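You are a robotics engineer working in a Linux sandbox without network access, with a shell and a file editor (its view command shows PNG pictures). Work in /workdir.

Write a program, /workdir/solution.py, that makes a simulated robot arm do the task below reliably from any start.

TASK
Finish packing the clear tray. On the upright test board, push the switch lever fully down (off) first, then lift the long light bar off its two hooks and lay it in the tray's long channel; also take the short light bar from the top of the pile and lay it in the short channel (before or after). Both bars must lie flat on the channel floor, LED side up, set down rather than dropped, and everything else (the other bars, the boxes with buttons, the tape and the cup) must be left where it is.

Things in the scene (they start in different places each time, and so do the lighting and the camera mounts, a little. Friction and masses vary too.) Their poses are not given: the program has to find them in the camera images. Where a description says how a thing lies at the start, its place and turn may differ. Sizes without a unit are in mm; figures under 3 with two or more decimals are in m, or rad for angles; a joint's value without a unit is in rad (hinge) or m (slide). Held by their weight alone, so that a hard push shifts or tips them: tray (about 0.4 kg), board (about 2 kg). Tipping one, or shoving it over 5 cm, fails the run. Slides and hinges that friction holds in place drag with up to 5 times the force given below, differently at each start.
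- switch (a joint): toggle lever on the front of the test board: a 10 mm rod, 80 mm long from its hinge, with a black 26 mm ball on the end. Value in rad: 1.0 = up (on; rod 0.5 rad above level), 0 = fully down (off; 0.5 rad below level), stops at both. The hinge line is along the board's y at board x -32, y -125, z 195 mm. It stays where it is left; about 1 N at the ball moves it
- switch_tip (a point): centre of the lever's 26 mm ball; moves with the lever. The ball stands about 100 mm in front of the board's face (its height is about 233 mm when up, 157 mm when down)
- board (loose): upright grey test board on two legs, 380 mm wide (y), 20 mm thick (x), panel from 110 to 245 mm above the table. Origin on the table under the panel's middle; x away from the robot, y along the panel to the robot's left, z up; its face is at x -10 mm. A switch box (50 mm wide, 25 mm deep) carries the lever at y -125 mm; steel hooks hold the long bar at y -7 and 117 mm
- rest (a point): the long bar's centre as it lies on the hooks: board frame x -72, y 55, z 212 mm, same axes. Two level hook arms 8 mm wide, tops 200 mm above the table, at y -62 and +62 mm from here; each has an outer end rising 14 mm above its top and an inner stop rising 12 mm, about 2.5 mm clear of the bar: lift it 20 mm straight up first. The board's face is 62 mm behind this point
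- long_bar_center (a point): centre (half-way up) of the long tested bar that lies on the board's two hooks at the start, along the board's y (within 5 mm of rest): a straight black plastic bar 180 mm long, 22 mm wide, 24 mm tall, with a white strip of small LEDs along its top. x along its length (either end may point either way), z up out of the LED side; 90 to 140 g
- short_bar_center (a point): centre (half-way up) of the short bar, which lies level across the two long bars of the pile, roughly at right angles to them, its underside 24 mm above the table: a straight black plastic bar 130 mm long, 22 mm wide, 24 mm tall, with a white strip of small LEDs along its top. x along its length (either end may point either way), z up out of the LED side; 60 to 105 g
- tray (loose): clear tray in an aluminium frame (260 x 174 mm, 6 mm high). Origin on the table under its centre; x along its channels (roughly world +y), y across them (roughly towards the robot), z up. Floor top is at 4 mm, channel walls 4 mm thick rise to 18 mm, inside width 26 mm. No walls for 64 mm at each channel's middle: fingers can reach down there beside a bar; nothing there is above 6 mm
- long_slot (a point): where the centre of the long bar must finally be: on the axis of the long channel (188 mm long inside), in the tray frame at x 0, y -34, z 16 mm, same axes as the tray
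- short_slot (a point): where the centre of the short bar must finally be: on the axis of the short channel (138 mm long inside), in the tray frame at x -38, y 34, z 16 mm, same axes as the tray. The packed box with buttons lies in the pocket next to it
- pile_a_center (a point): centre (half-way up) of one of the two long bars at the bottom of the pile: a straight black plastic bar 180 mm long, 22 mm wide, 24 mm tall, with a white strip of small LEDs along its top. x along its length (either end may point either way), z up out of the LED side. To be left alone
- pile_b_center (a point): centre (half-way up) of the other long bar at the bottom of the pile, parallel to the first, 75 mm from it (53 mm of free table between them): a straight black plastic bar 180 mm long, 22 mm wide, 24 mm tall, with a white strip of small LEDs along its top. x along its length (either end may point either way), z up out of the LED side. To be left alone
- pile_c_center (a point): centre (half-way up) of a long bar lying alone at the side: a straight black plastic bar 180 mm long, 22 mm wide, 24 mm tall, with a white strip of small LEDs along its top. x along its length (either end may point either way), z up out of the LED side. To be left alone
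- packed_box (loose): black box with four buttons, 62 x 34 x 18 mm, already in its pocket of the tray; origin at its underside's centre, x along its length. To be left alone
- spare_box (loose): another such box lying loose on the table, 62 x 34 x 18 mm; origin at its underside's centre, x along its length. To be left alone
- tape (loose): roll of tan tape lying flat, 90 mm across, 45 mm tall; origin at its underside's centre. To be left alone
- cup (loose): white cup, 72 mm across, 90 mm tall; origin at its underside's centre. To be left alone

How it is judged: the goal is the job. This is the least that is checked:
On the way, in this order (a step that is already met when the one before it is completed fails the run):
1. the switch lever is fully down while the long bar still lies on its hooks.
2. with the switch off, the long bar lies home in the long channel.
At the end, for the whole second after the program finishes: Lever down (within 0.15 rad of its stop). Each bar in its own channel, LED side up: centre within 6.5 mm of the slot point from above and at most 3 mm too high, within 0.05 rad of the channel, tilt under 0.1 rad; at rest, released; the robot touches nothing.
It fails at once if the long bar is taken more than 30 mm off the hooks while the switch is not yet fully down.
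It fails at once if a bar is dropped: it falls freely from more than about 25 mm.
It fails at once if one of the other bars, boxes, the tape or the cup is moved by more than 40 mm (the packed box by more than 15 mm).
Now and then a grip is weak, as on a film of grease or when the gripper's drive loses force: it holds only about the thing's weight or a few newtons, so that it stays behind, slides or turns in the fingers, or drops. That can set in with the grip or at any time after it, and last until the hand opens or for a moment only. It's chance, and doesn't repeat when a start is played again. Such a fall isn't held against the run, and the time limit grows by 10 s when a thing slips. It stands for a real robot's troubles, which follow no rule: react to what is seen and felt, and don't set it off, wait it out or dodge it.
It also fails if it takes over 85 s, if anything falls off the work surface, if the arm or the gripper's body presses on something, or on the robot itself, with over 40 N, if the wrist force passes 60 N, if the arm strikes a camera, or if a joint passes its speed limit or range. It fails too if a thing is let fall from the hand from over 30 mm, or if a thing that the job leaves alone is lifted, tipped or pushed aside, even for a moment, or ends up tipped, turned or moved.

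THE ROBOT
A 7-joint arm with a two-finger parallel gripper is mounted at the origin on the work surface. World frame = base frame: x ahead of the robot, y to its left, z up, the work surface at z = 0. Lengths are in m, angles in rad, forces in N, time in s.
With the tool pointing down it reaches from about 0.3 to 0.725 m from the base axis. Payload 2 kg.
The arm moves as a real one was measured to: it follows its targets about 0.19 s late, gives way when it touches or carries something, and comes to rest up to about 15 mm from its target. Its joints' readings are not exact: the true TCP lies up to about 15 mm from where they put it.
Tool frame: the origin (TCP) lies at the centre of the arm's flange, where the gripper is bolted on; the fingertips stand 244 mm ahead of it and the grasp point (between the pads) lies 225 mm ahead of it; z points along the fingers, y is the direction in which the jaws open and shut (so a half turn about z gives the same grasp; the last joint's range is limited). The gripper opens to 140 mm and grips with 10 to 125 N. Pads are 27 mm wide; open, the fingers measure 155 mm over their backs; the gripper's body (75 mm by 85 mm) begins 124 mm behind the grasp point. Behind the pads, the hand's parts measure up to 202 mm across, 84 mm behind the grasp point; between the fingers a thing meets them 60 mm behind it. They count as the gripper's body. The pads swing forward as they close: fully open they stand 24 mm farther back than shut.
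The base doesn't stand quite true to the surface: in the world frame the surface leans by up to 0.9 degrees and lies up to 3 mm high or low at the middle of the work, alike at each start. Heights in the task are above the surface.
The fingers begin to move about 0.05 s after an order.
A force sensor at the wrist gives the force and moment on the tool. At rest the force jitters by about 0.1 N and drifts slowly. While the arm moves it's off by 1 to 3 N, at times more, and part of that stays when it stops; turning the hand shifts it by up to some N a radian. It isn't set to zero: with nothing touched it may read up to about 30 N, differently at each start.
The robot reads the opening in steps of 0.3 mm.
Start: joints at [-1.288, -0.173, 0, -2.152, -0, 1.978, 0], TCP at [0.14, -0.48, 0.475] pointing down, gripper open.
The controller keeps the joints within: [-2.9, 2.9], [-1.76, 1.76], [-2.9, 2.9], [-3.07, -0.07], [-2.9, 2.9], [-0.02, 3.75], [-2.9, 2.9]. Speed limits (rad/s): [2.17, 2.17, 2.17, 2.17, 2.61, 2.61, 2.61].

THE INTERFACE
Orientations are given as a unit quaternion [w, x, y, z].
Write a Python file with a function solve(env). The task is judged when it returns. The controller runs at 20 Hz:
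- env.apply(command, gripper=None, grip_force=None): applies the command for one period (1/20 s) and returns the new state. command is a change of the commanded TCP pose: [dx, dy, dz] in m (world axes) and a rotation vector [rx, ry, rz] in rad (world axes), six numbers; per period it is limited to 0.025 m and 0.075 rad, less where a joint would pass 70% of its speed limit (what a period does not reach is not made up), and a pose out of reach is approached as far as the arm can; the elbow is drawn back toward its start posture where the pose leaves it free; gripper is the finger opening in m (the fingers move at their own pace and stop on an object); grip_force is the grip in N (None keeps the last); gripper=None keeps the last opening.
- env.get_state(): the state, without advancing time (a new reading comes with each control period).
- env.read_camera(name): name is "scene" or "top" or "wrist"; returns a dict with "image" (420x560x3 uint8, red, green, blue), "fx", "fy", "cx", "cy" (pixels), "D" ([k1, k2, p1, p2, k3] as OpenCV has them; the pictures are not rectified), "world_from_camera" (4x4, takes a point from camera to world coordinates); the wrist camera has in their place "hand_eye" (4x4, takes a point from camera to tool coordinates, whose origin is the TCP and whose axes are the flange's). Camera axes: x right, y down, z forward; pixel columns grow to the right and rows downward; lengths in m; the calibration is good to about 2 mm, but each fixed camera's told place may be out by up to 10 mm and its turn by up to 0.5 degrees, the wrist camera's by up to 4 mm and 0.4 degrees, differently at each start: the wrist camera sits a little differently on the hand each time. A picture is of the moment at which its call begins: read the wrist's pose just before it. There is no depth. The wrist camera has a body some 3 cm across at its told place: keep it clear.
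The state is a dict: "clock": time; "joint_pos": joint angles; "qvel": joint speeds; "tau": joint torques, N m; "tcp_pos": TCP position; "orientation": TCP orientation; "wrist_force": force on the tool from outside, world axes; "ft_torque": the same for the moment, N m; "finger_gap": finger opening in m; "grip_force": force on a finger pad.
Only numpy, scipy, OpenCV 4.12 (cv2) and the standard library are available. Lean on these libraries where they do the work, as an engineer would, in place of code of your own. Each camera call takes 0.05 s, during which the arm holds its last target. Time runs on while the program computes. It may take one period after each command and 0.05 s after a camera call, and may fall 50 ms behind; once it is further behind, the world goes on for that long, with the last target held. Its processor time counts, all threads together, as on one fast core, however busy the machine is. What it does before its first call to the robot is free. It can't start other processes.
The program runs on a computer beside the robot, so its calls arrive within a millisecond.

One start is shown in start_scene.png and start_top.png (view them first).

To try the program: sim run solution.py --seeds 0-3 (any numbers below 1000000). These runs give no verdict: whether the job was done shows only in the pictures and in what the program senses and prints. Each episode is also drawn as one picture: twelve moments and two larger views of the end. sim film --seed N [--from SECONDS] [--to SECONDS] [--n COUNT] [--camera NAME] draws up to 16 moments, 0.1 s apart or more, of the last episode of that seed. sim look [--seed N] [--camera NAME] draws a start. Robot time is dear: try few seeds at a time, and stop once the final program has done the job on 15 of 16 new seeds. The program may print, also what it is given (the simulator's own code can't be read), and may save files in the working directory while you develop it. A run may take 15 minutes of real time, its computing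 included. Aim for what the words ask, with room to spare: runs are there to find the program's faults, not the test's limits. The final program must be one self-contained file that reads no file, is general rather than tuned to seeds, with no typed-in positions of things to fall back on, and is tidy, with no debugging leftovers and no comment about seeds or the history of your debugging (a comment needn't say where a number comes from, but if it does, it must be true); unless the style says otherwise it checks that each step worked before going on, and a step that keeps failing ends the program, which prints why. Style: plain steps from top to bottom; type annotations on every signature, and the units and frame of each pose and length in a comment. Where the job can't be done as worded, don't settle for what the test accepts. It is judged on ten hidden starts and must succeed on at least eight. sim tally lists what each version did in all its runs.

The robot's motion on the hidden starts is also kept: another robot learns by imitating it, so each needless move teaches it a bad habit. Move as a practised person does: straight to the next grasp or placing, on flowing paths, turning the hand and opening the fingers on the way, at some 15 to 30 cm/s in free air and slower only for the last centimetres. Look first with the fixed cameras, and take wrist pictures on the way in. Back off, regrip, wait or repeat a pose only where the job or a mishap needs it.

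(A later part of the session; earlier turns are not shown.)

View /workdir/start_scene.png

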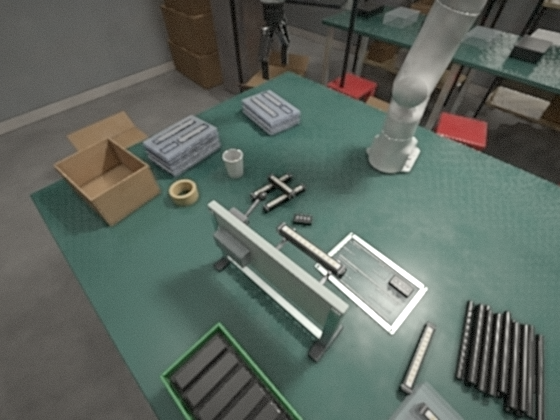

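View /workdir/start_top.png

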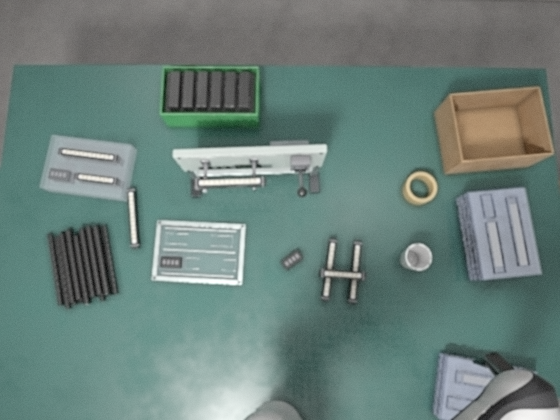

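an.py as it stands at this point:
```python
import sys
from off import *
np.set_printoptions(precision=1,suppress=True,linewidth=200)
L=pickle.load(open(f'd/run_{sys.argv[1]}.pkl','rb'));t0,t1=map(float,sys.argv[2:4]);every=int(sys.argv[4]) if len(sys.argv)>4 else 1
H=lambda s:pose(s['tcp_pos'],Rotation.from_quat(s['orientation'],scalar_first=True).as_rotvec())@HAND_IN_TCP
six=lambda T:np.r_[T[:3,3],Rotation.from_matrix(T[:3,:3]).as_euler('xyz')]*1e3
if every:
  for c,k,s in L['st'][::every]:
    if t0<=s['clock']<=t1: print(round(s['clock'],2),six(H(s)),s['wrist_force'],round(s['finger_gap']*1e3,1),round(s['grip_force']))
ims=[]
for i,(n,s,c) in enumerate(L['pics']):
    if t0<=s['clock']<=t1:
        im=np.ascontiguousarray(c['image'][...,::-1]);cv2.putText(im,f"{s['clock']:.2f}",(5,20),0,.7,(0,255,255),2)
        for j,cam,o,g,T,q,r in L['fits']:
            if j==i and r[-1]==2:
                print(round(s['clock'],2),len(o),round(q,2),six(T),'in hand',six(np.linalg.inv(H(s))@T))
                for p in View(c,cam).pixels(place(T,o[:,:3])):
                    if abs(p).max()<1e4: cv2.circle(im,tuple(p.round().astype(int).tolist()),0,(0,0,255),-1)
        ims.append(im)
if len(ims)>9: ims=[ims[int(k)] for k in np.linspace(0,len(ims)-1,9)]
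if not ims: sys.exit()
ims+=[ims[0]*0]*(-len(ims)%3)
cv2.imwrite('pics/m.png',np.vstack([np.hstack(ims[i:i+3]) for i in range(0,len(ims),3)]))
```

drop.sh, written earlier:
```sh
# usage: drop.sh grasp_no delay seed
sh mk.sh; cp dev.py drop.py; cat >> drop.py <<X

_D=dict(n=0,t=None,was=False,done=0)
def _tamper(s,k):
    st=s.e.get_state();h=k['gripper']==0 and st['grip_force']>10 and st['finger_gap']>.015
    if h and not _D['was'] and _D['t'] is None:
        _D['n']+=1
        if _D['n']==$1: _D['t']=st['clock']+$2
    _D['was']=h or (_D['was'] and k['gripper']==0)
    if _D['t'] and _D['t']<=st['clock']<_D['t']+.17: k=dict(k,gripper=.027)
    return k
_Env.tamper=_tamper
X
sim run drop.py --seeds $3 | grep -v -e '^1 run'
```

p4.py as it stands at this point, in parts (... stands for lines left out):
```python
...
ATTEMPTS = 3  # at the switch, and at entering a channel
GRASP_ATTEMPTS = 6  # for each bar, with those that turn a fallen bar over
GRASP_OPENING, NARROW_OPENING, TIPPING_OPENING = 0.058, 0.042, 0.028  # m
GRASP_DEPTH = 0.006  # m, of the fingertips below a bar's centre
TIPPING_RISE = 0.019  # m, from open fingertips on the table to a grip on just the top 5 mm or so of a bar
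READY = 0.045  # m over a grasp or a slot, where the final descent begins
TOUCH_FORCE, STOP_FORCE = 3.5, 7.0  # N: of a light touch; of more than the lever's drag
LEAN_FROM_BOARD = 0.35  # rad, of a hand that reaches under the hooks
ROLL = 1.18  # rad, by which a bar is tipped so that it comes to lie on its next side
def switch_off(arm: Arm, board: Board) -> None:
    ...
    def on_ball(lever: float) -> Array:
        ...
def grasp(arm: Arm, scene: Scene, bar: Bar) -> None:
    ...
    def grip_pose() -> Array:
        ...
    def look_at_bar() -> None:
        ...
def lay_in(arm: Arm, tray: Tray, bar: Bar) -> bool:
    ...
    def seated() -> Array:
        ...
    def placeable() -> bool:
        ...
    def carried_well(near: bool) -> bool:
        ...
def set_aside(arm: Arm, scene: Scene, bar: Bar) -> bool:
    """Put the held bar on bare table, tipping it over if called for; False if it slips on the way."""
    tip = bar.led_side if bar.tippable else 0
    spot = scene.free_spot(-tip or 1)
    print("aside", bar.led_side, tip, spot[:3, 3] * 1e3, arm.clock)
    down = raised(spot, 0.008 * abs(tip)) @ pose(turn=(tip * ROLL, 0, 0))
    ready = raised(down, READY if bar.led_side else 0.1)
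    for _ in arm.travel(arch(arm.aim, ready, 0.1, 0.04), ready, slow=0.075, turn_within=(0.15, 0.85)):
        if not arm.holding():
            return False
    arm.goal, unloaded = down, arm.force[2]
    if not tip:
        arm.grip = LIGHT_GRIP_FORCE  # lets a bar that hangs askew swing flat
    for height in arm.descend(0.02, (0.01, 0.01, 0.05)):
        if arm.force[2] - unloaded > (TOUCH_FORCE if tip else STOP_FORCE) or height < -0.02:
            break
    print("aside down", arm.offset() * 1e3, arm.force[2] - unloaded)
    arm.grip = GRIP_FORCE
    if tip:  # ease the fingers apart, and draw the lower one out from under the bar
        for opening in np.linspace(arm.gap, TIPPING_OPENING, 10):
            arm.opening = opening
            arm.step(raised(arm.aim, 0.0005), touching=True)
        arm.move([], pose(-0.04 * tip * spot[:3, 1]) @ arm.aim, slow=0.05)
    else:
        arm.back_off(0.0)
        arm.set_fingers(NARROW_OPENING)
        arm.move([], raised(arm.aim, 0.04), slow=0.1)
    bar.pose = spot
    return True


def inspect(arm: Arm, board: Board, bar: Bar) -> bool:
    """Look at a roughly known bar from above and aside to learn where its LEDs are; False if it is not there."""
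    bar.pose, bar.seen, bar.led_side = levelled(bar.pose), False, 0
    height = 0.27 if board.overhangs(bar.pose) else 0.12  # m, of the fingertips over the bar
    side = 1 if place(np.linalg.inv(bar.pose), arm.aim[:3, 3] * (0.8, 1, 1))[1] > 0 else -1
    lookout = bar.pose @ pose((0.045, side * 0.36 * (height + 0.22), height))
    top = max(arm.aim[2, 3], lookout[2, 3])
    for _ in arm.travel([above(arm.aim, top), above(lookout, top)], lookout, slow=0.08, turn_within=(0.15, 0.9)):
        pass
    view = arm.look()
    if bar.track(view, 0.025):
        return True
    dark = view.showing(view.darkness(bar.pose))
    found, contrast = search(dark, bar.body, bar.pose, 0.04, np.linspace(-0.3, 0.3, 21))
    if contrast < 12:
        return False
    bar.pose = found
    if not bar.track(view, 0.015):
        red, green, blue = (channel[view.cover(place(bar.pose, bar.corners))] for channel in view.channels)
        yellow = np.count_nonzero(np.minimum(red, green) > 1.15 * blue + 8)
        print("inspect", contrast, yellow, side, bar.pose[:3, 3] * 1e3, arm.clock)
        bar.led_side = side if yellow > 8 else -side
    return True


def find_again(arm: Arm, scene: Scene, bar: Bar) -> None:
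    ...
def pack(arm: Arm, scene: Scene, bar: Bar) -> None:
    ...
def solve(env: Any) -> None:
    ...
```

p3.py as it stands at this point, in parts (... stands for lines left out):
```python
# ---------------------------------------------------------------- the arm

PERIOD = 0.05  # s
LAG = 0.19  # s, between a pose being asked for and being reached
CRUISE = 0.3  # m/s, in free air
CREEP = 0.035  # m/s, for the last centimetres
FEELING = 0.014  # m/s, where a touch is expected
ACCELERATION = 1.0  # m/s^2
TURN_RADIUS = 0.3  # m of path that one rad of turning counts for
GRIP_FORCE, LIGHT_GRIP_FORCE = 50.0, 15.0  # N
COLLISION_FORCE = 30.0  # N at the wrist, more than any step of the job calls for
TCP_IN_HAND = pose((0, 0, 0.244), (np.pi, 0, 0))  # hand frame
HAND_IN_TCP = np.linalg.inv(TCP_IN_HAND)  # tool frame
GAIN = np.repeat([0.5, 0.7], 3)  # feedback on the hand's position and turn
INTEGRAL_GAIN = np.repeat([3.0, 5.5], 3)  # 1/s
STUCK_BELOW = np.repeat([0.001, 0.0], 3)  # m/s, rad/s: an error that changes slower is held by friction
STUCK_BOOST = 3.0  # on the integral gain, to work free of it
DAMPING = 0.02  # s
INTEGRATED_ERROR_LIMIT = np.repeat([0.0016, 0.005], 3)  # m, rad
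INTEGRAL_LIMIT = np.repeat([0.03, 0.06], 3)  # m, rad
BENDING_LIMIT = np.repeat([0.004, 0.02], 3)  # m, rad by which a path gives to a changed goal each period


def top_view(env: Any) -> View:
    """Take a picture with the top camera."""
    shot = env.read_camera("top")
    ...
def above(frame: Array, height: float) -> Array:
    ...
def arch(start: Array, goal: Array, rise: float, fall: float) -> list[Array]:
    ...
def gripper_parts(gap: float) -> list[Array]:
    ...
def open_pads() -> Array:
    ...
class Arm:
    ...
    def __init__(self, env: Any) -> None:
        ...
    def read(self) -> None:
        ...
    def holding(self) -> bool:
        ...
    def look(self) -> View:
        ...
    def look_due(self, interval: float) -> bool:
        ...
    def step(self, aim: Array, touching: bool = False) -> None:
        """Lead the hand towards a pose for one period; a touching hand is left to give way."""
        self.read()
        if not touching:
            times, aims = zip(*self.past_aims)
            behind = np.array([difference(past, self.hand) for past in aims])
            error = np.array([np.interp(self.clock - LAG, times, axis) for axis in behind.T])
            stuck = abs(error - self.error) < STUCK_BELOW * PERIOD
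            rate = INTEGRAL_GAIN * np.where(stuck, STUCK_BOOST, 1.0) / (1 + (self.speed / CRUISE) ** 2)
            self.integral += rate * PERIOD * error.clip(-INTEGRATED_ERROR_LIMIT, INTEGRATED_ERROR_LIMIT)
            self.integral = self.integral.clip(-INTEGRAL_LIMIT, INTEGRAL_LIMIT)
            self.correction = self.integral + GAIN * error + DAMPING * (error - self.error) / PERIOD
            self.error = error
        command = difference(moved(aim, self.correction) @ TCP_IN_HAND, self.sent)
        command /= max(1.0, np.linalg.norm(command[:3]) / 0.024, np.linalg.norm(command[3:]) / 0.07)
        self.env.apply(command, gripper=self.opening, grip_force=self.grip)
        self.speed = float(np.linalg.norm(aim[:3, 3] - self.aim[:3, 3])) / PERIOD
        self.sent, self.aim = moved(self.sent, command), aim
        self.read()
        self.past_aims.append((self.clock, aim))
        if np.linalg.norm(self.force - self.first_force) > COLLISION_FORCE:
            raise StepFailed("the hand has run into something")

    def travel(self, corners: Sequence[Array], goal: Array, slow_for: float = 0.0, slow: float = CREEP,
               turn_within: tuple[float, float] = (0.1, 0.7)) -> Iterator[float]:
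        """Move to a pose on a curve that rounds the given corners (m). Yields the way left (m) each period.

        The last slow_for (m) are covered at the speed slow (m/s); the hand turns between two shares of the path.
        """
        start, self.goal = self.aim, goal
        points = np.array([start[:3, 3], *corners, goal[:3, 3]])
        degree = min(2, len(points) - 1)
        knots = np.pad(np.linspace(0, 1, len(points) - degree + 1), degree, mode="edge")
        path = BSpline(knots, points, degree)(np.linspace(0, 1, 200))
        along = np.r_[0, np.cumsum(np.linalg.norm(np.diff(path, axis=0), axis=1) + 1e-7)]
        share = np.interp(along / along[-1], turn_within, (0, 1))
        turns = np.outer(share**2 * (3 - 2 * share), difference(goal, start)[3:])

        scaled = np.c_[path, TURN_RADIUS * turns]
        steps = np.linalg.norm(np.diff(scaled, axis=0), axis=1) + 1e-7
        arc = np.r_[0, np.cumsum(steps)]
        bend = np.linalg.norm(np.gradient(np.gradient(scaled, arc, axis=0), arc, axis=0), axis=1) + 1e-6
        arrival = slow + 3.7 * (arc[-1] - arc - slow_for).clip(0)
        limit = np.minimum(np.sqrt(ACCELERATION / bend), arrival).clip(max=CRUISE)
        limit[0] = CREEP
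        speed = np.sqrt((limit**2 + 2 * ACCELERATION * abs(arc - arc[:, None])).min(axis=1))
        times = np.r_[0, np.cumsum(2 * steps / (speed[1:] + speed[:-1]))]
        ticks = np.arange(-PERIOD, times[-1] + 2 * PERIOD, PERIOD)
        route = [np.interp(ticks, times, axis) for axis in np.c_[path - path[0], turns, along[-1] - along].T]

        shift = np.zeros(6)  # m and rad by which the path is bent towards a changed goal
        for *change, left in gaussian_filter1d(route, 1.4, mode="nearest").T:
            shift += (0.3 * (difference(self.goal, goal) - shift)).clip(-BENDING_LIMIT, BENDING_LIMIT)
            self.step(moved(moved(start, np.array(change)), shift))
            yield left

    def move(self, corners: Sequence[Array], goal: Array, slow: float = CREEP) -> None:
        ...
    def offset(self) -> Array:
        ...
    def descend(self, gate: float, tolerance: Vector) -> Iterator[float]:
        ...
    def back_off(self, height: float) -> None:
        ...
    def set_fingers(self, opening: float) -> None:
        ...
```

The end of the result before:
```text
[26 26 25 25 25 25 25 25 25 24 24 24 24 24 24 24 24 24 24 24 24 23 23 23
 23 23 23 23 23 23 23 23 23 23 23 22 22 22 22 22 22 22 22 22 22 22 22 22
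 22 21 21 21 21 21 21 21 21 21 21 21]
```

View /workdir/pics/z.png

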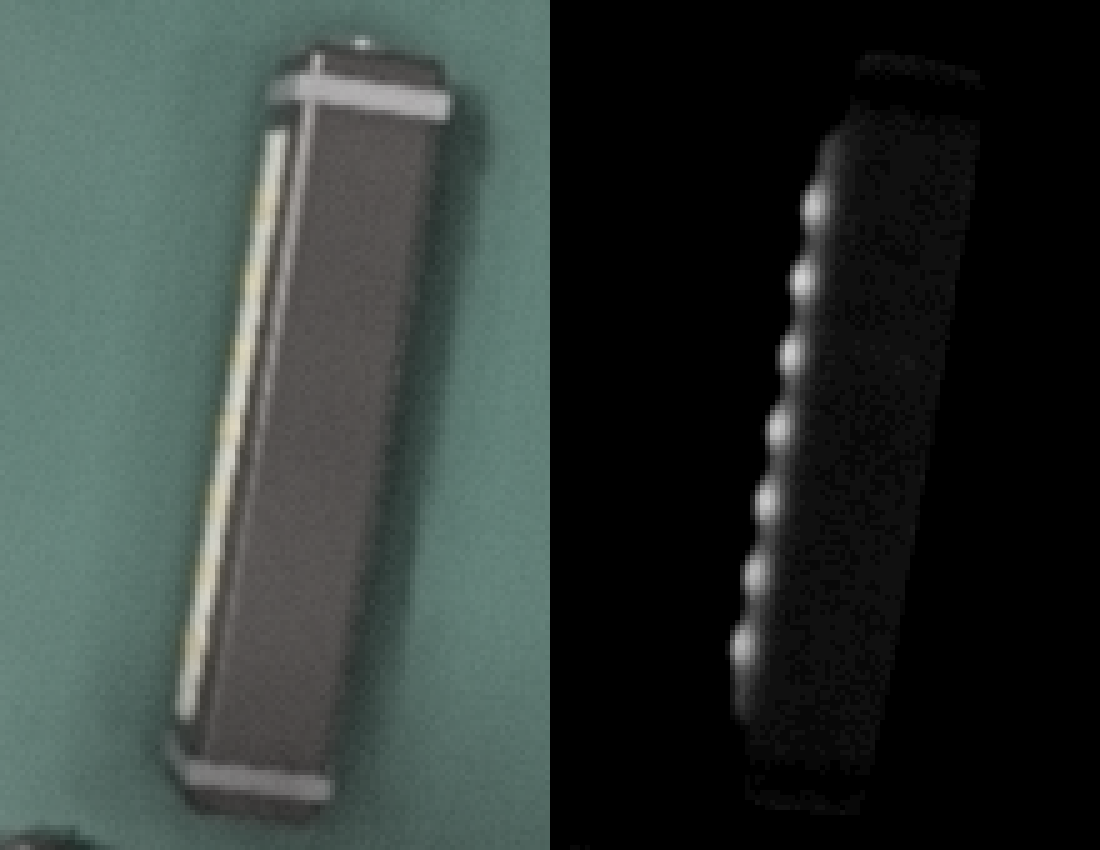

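```bash
cd /workdir; python3 - <<'E'
s=open('p4.py').read()
s=s.replace('''        red, green, blue = (channel[view.cover(place(bar.pose, bar.corners))] for channel in view.channels)
        yellow = np.count_nonzero(np.minimum(red, green) > 1.15 * blue + 8)
''','''        on_bar = view.cover(place(bar.pose, bar.corners * (0.8, 1.3, 1)))
        red, green, blue = (channel[on_bar] for channel in view.channels)
        yellow = np.count_nonzero(np.minimum(red, green) - blue > 13)
''').replace("side * 0.36 * (height + 0.22), height))","side * 0.42 * (height + arm.camera[2, 3]) - arm.camera[1, 3], height))")
s=s.replace("ready, slow=0.075, turn_within=(0.15, 0.85))","ready, slow=0.075, turn_within=(0.15, 0.85), fast=0.22)")
open('p4.py','w').write(s)
s=open('p3.py').read()
s=s.replace("turn_within: tuple[float, float] = (0.1, 0.7)) ->","fast: float = CRUISE, turn_within: tuple[float, float] = (0.1, 0.7)) ->")
s=s.replace("The last slow_for (m) are covered at the speed slow (m/s); the hand turns between two shares of the path.","The speed (m/s) is fast at most, and slow for the last slow_for (m).\n        The hand turns between two shares of the path.")
s=s.replace("        limit = np.minimum(np.sqrt(ACCELERATION / bend), arrival).clip(max=CRUISE)\n","        swing = SWING_RATE * np.linalg.norm(path[:, :2], axis=1)\n        limit = np.min([np.sqrt(ACCELERATION / bend), arrival, swing], axis=0).clip(max=fast)\n")
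s=s.replace("ACCELERATION = 1.0","SWING_RATE = 0.8  # rad/s about the base at most, which slows paths that pass close to it\nACCELERATION = 1.0")
s=s.replace("            self.integral = self.integral.clip(","            self.integral += CATCH_UP * PERIOD * (error - error.clip(-LARGE_ERROR, LARGE_ERROR))\n            self.integral = self.integral.clip(")
s=s.replace("INTEGRAL_LIMIT = np.repeat([0.03, 0.06], 3)  # m, rad","LARGE_ERROR = np.repeat([0.008, 0.025], 3)  # m, rad: beyond this the controller has cut a command short\nCATCH_UP = 1.5  # 1/s, at which that is made up\nINTEGRAL_LIMIT = np.repeat([0.06, 0.12], 3)  # m, rad")
open('p3.py','w').write(s)
E
sh drop.sh 1 1.5 6;  sh drop.sh 1 0.95 9; sh drop.sh 1 0.65 10; sh drop.sh 2 0.8 11
```

```text
seed 6: ran (63.65 s, 0.3 s of it while the program computed)
  peaks (forces smoothed over 0.04 s; joint_speed as a share of its limit): {'wrist_N': 12.79, 'joint_speed': 0.49}
  printed:
    switch 8.026297999154071 0.0009404649021355072 5.025
    grasp False [ 2.6 -0.1  1.1 -3.2] 0.019592 8.525
    unseen 10.175
    the long bar is not in its channel: trying again 10.375
    fallen 17.2657470703125 [361. 192.  12.] 0.6
    inspect 40.46038055419922 327 -1 [373.4 187.9  10.6] 18.325
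    grasp True [3.4 1.4 1.3 1.1] 0.023067999999999998 22.675
    the long bar is not in its channel: trying again 22.675
    aside -1 0 [276.4 327.9  10.6] 22.675
    aside down [  1.3   0.8 -10.1  -1.4] 16.1180382627986
    inspect 26.674837112426758 0 1 [270.4 324.9  10.6] 29.175
    grasp True [ 0.8 -0.1  1.2  1.4] 0.020224 34.625
    the long bar is not in its channel: trying again 34.625
    aside -1 -1 [276.4 327.9  10.6] 34.625
    aside down [ 0.1 -0.9 -2.9 -3.3] 3.8273032490239354
    grasp False [1.2 0.1 0.4 0.2] 0.019592 44.975
    no tray 47.675
    no tray 47.975
    no tray 48.275
    enter [-0.2 -0.3 14.7 -3. ] 1.1499999999999986
    down 4.588617137665457 [-0.4  0.3  1.   0.3] 51.025 [-0.  -0.5  4.6] -0.00149026760239173
    placed True [ 0.6  1.2 -0.7  0.   0.   6.5]
    grasp False [ 0.9  1.2 -0.3  0.1] 0.019592 55.775
    enter [ 0.1  0.1 13.7 -0.5] 2.3999999999999986
    down 9.01197354166938 [-0.   0.5  1.5 -0.3] 61.275 [-0.7 -0.4  5.6] -0.0012819142696467289
    placed True [ 0.5  1.5  0.9  0.  -0.   2. ]
    log 9a185d t 62.275
seed 6 drawn, picture: /workdir/pics/film_29_6.png
seed 9: ran (28.77 s, 0.22 s of it while the program computed)
  peaks (forces smoothed over 0.04 s; joint_speed as a share of its limit): {'wrist_N': 35.0, 'joint_speed': 0.77}
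  printed:
    switch 8.064723457943948 0.0019077720472923387 5.0167
    grasp False [ 1.7 -0.5  2.6 -6.8] 0.019592 8.4167
    the long bar is not in its channel: trying again 9.6667
    fallen 19.828739166259766 [625.  60.  12.] 0.54
    inspect 32.22203826904297 124 1 [637.  60.  12.] 15.9167
    grasp True [ 5.1  5.9  0.2 -3.5] 0.0 19.8167
    the long bar is not in its channel: trying again 19.8167
    fallen 29.676883697509766 [820.  57.  12.] 1.6199999999999999
    inspect 20.68129539489746 0 -1 [835.  54.  12.] 26.5667
    stopped: the hand has run into something
    log ac42bd t 27.4667
seed 9 drawn, picture: /workdir/pics/film_30_9.png
seed 10: ran (28.56 s, 0.23 s of it while the program computed)
  peaks (forces smoothed over 0.04 s; joint_speed as a share of its limit): {'wrist_N': 46.64, 'joint_speed': 0.62}
  printed:
    switch 7.879008746433163 -0.0029022660088344754 5.3833
    grasp False [-0.9 -0.3  0.1 -4.4] 0.019592 8.9333
    unseen 9.8333
    the long bar is not in its channel: trying again 9.9333
    fallen 8.835977554321289 [754. 153.  12.] 1.68
    inspect 36.58323287963867 502 -1 [677.1 125.9 212. ] 16.9333
    grasp True [ -0.5   5.   -3.9 -10.6] 0.0 20.1333
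    the long bar is not in its channel: trying again 20.1333
    fallen 13.907699584960938 [757. 159.  12.] 1.68
    inspect 38.91887664794922 518 -1 [787. 141.  12.] 26.2833
    stopped: the hand has run into something
    log 82fab2 t 28.2833
seed 10 drawn, picture: /workdir/pics/film_31_10.png
seed 11: ran (48.84 s, 0.29 s of it while the program computed)
  peaks (forces smoothed over 0.04 s; joint_speed as a share of its limit): {'wrist_N': 11.37, 'joint_speed': 0.51}
  printed:
    switch 7.0400542230429135 -0.0040037423161578545 5.075
    grasp False [ 0.1 -0.8  0.6  0.1] 0.019592 8.675
    enter [ 1.1 -0.  14.1 -1.2] 1.5500000000000007
    down 5.218781960926114 [ 0.9  0.5  1.4 -1. ] 13.075 [-0.9 -0.7  2.8] -0.0005376584554278277
    placed True [ 0.4  1.6 -0.5  0.  -0.   1.1]
    grasp False [-0.1  1.4  0.5  0.3] 0.019592 17.625
    the short bar is not in its channel: trying again 18.725
    fallen 28.55213165283203 [ 505. -114.   12.] 1.56
    inspect 23.679824829101562 148 -1 [496.3 -79.4  10.5] 23.425
    grasp True [-0.4  0.9  0.1  1. ] 0.022751999999999998 28.875
    the short bar is not in its channel: trying again 28.875
    aside -1 -1 [277.2 173.6  10.5] 28.875
    aside down [ 1.5 -1.  -3.6 -0.2] 3.6341876379045823
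    fallen 26.307369232177734 [ 439. -156.   12.] 1.4399999999999997
    stopped: the short bar cannot be found again
    log c8adea t 47.475
    WEAK [(8.88, 15), (8.93, 8), (8.97, 7), (9.03, 7), (9.07, 7), (18.68, 0)] (18.68, 0)
seed 11 drawn, picture: /workdir/pics/film_32_11.png
```

View /workdir/pics/film_30_9.png

View /workdir/pics/film_32_11.png

```bash
cd /workdir; python3 an.py ac42bd 13 20 0 >/dev/null; cp pics/m.png pics/z.png;  python3 an.py 82fab2 9.5 24 0 > /dev/null; cp pics/m.png pics/z2.png;  python3 an.py c8adea 21 48 0 >/dev/null; python3 an.py 82fab2 18.8 20.2 2 | head -16 | cut -c1-120;python3 an.py ac42bd 18.0 20. 2 | head -20 | cut -c1-120; python3 an.py c8adea 21 48 0 >/dev/null
```

View /workdir/pics/z.png

View /workdir/pics/z2.png

View /workdir/pics/m.png

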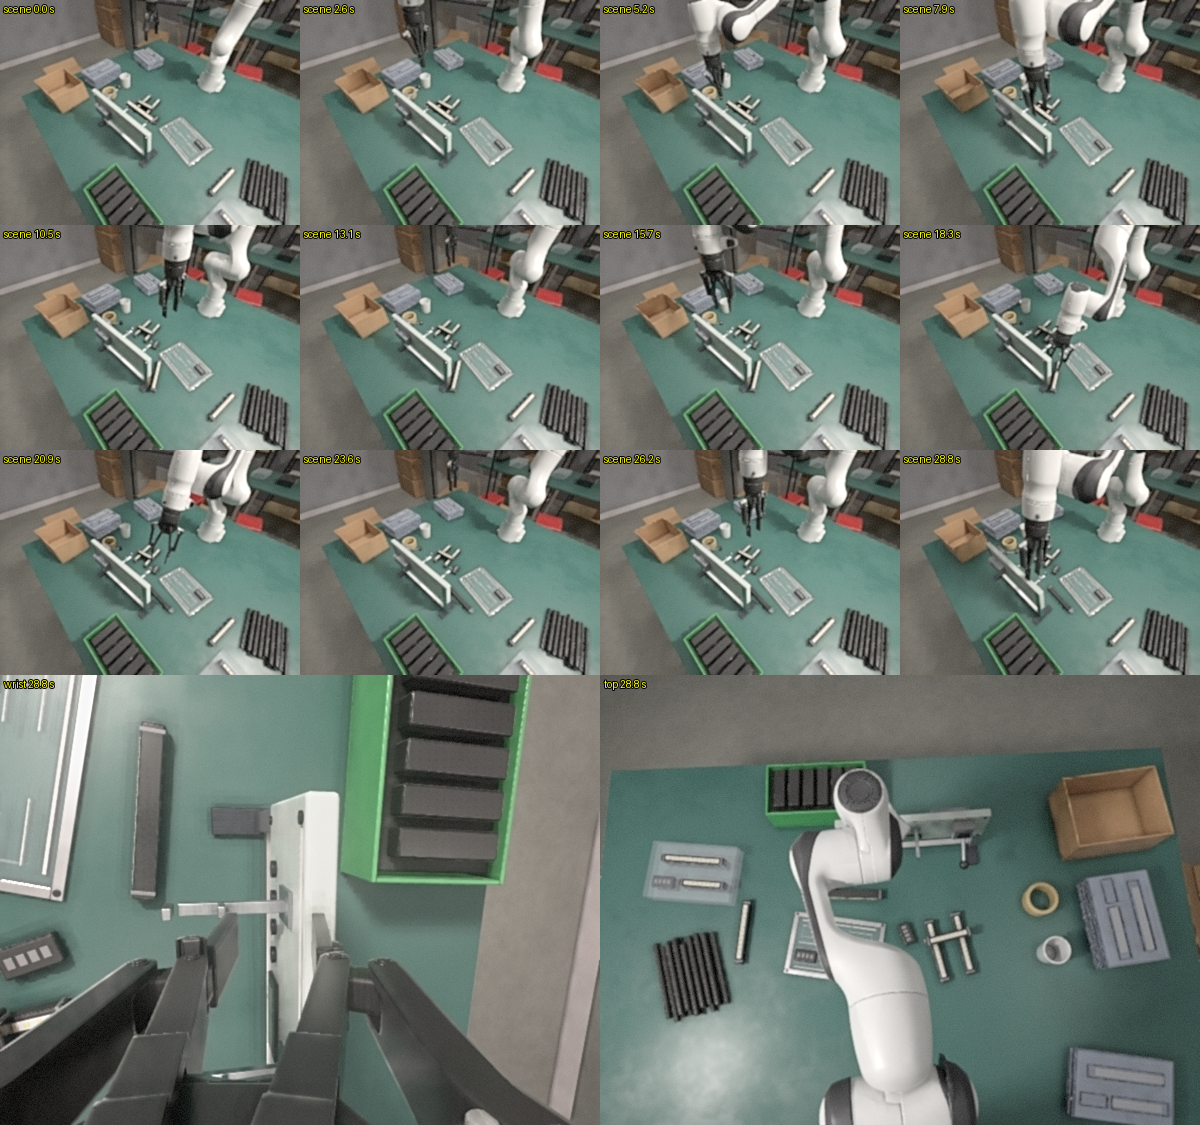

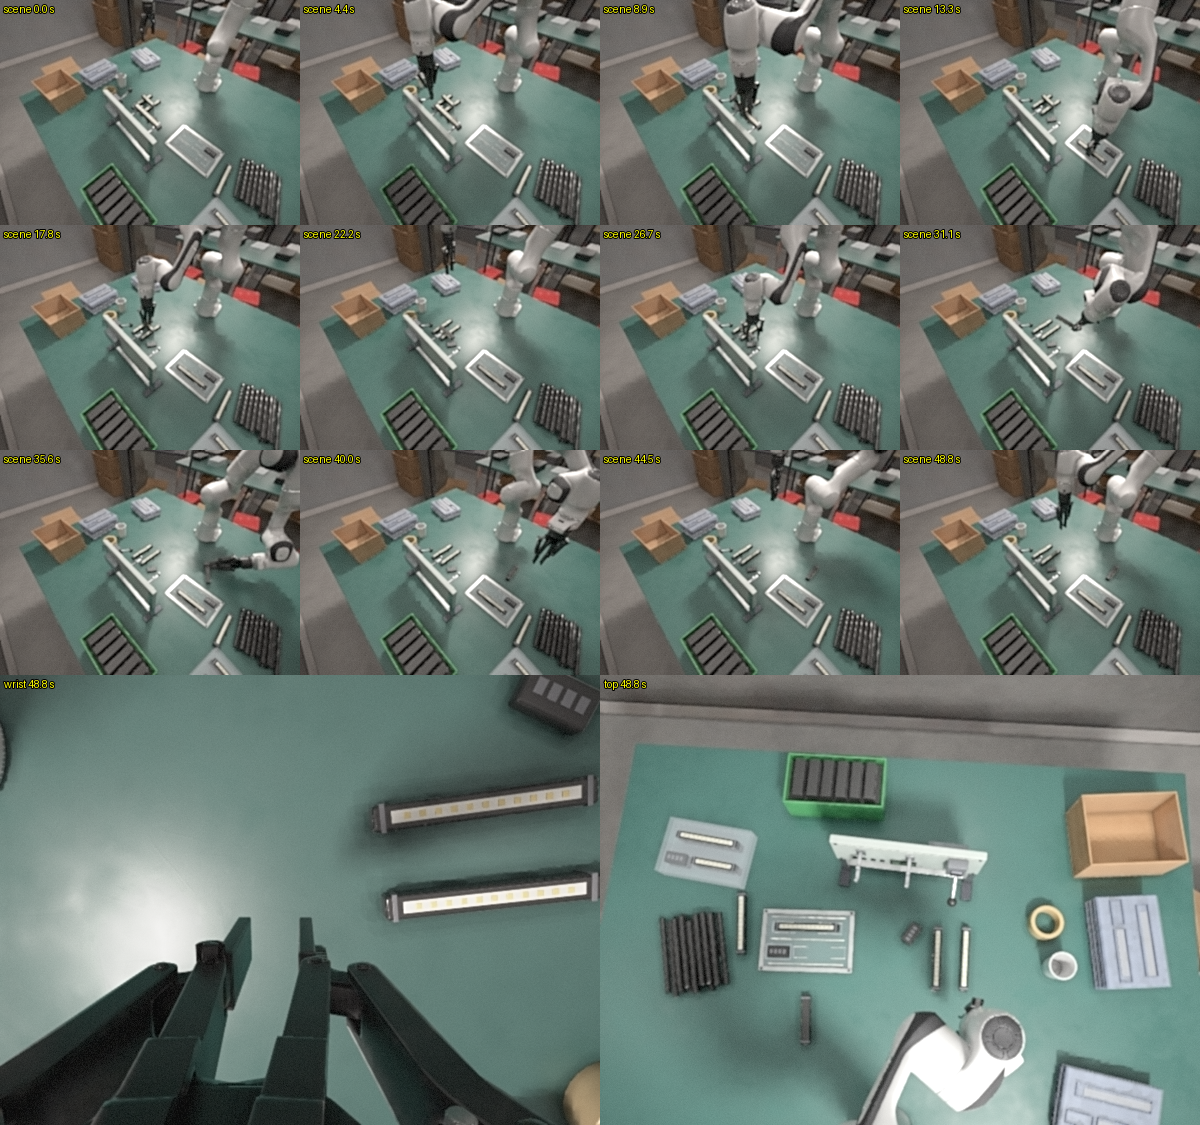

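```text
18.93 [  700.6   137.7   246.3    -4.4   -14.5 -1468.9] [-1.5 19.6 25.3] 58.1 6
19.03 [  700.6   137.9   246.3    -4.    -18.6 -1470. ] [-1.2 18.8 25.5] 58.1 6
19.13 [  700.9   138.4   246.3    -2.6   -22.5 -1469.9] [-0.1 18.9 25.4] 58.1 6
19.23 [  701.2   138.8   246.5    -1.7   -24.7 -1470.3] [ 2.  18.8 21.3] 58.1 4
19.33 [  701.4   141.3   246.8    -1.3   -19.4 -1472.7] [ 4.3 22.7 14.4] 58.1 0
19.43 [  702.9   150.3   247.5     1.7    -3.3 -1471.2] [ 4.4 24.9 14.6] 58.1 0
19.53 [  707.1   155.8   251.7    11.9     0.8 -1469.2] [ 3.9 24.9 14.1] 58.1 0
19.63 [  707.9   155.6   258.1    12.6    -2.9 -1471.3] [ 4.2 24.8 14.4] 58.1 0
19.73 [  707.1   154.    263.8     9.4    -3.5 -1476.4] [ 4.9 25.3 14.4] 58.1 0
19.83 [  707.8   153.5   265.9    10.2    -0.3 -1480.7] [ 4.3 24.4 15.5] 58.1 0
19.93 [  708.1   153.3   264.8     8.9     1.7 -1481. ] [ 4.5 24.  14.2] 35.7 0
20.03 [  708.    153.4   262.7     6.      2.3 -1480.8] [ 4.3 23.7 13.9] 10.7 0
20.13 [  707.9   153.7   261.4     4.2     2.4 -1480.7] [ 4.7 24.5 13.6] 0.0 0
18.02 [  648.     66.8    46.8   134.7   282.  -2615.4] [ -8.   -6.5 -12.3] 42.0 0
18.17 [  658.     74.1    44.9   144.5   286.9 -2603.6] [-10.   -5.8 -11.1] 42.0 0
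18.27 [  661.4    77.6    43.9   147.4   288.6 -2601.3] [-9.9 -8.3 -9.2] 42.0 0
18.42 [  665.7    76.4    39.8   150.9   285.7 -2602.8] [-13.8 -10.3  -2. ] 42.0 6
18.52 [  669.5    76.8    40.4   153.2   289.1 -2606.9] [-12.   -8.4  -7.3] 42.0 1
18.62 [  672.1    78.6    40.4   152.6   291.9 -2613.8] [-11.   -8.7  -7.1] 42.0 2
18.72 [  673.9    80.3    40.5   150.    294.8 -2619. ] [-10.9  -8.6  -7.6] 42.0 1
18.82 [  674.6    81.     40.6   147.1   297.1 -2625.4] [-11.   -8.6  -7.8] 42.0 1
18.92 [  674.7    81.1    40.7   146.7   297.9 -2627.3] [-10.9  -8.5  -8.7] 42.0 1
19.02 [  674.9    81.3    40.8   146.    298.8 -2628.9] [-10.9  -8.8  -9.2] 42.0 1
19.12 [  675.5    81.9    40.9   145.6   301.4 -2629.8] [-10.6  -9.2  -9.5] 42.0 0
19.22 [  676.1    82.4    41.    145.7   303.7 -2630. ] [-9.9 -9.2 -9.7] 42.0 0
19.32 [  676.5    82.7    41.1   145.9   305.1 -2629.7] [ -9.5  -9.3 -10.1] 42.0 0
19.42 [  676.7    83.     41.2   146.2   305.8 -2629.4] [ -8.9  -9.1 -10.8] 42.0 0
19.52 [  677.     83.3    41.4   146.5   306.8 -2628.8] [ -9.   -9.5 -11. ] 42.0 0
19.62 [  677.7    83.9    41.9   147.4   309.4 -2627.8] [ -9.9  -9.3 -10.5] 32.2 0
19.72 [  679.     84.     42.7   149.    313.2 -2627.2] [ -8.6  -9.1 -10.2] 7.3 0
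19.82 [  679.4    84.     43.    149.7   314.4 -2627.1] [ -8.7  -9.4 -10.4] 0.0 0
19.92 [  679.3    84.6    43.    149.8   314.4 -2626.4] [ -9.1  -8.5 -11.1] 9.8 0
```

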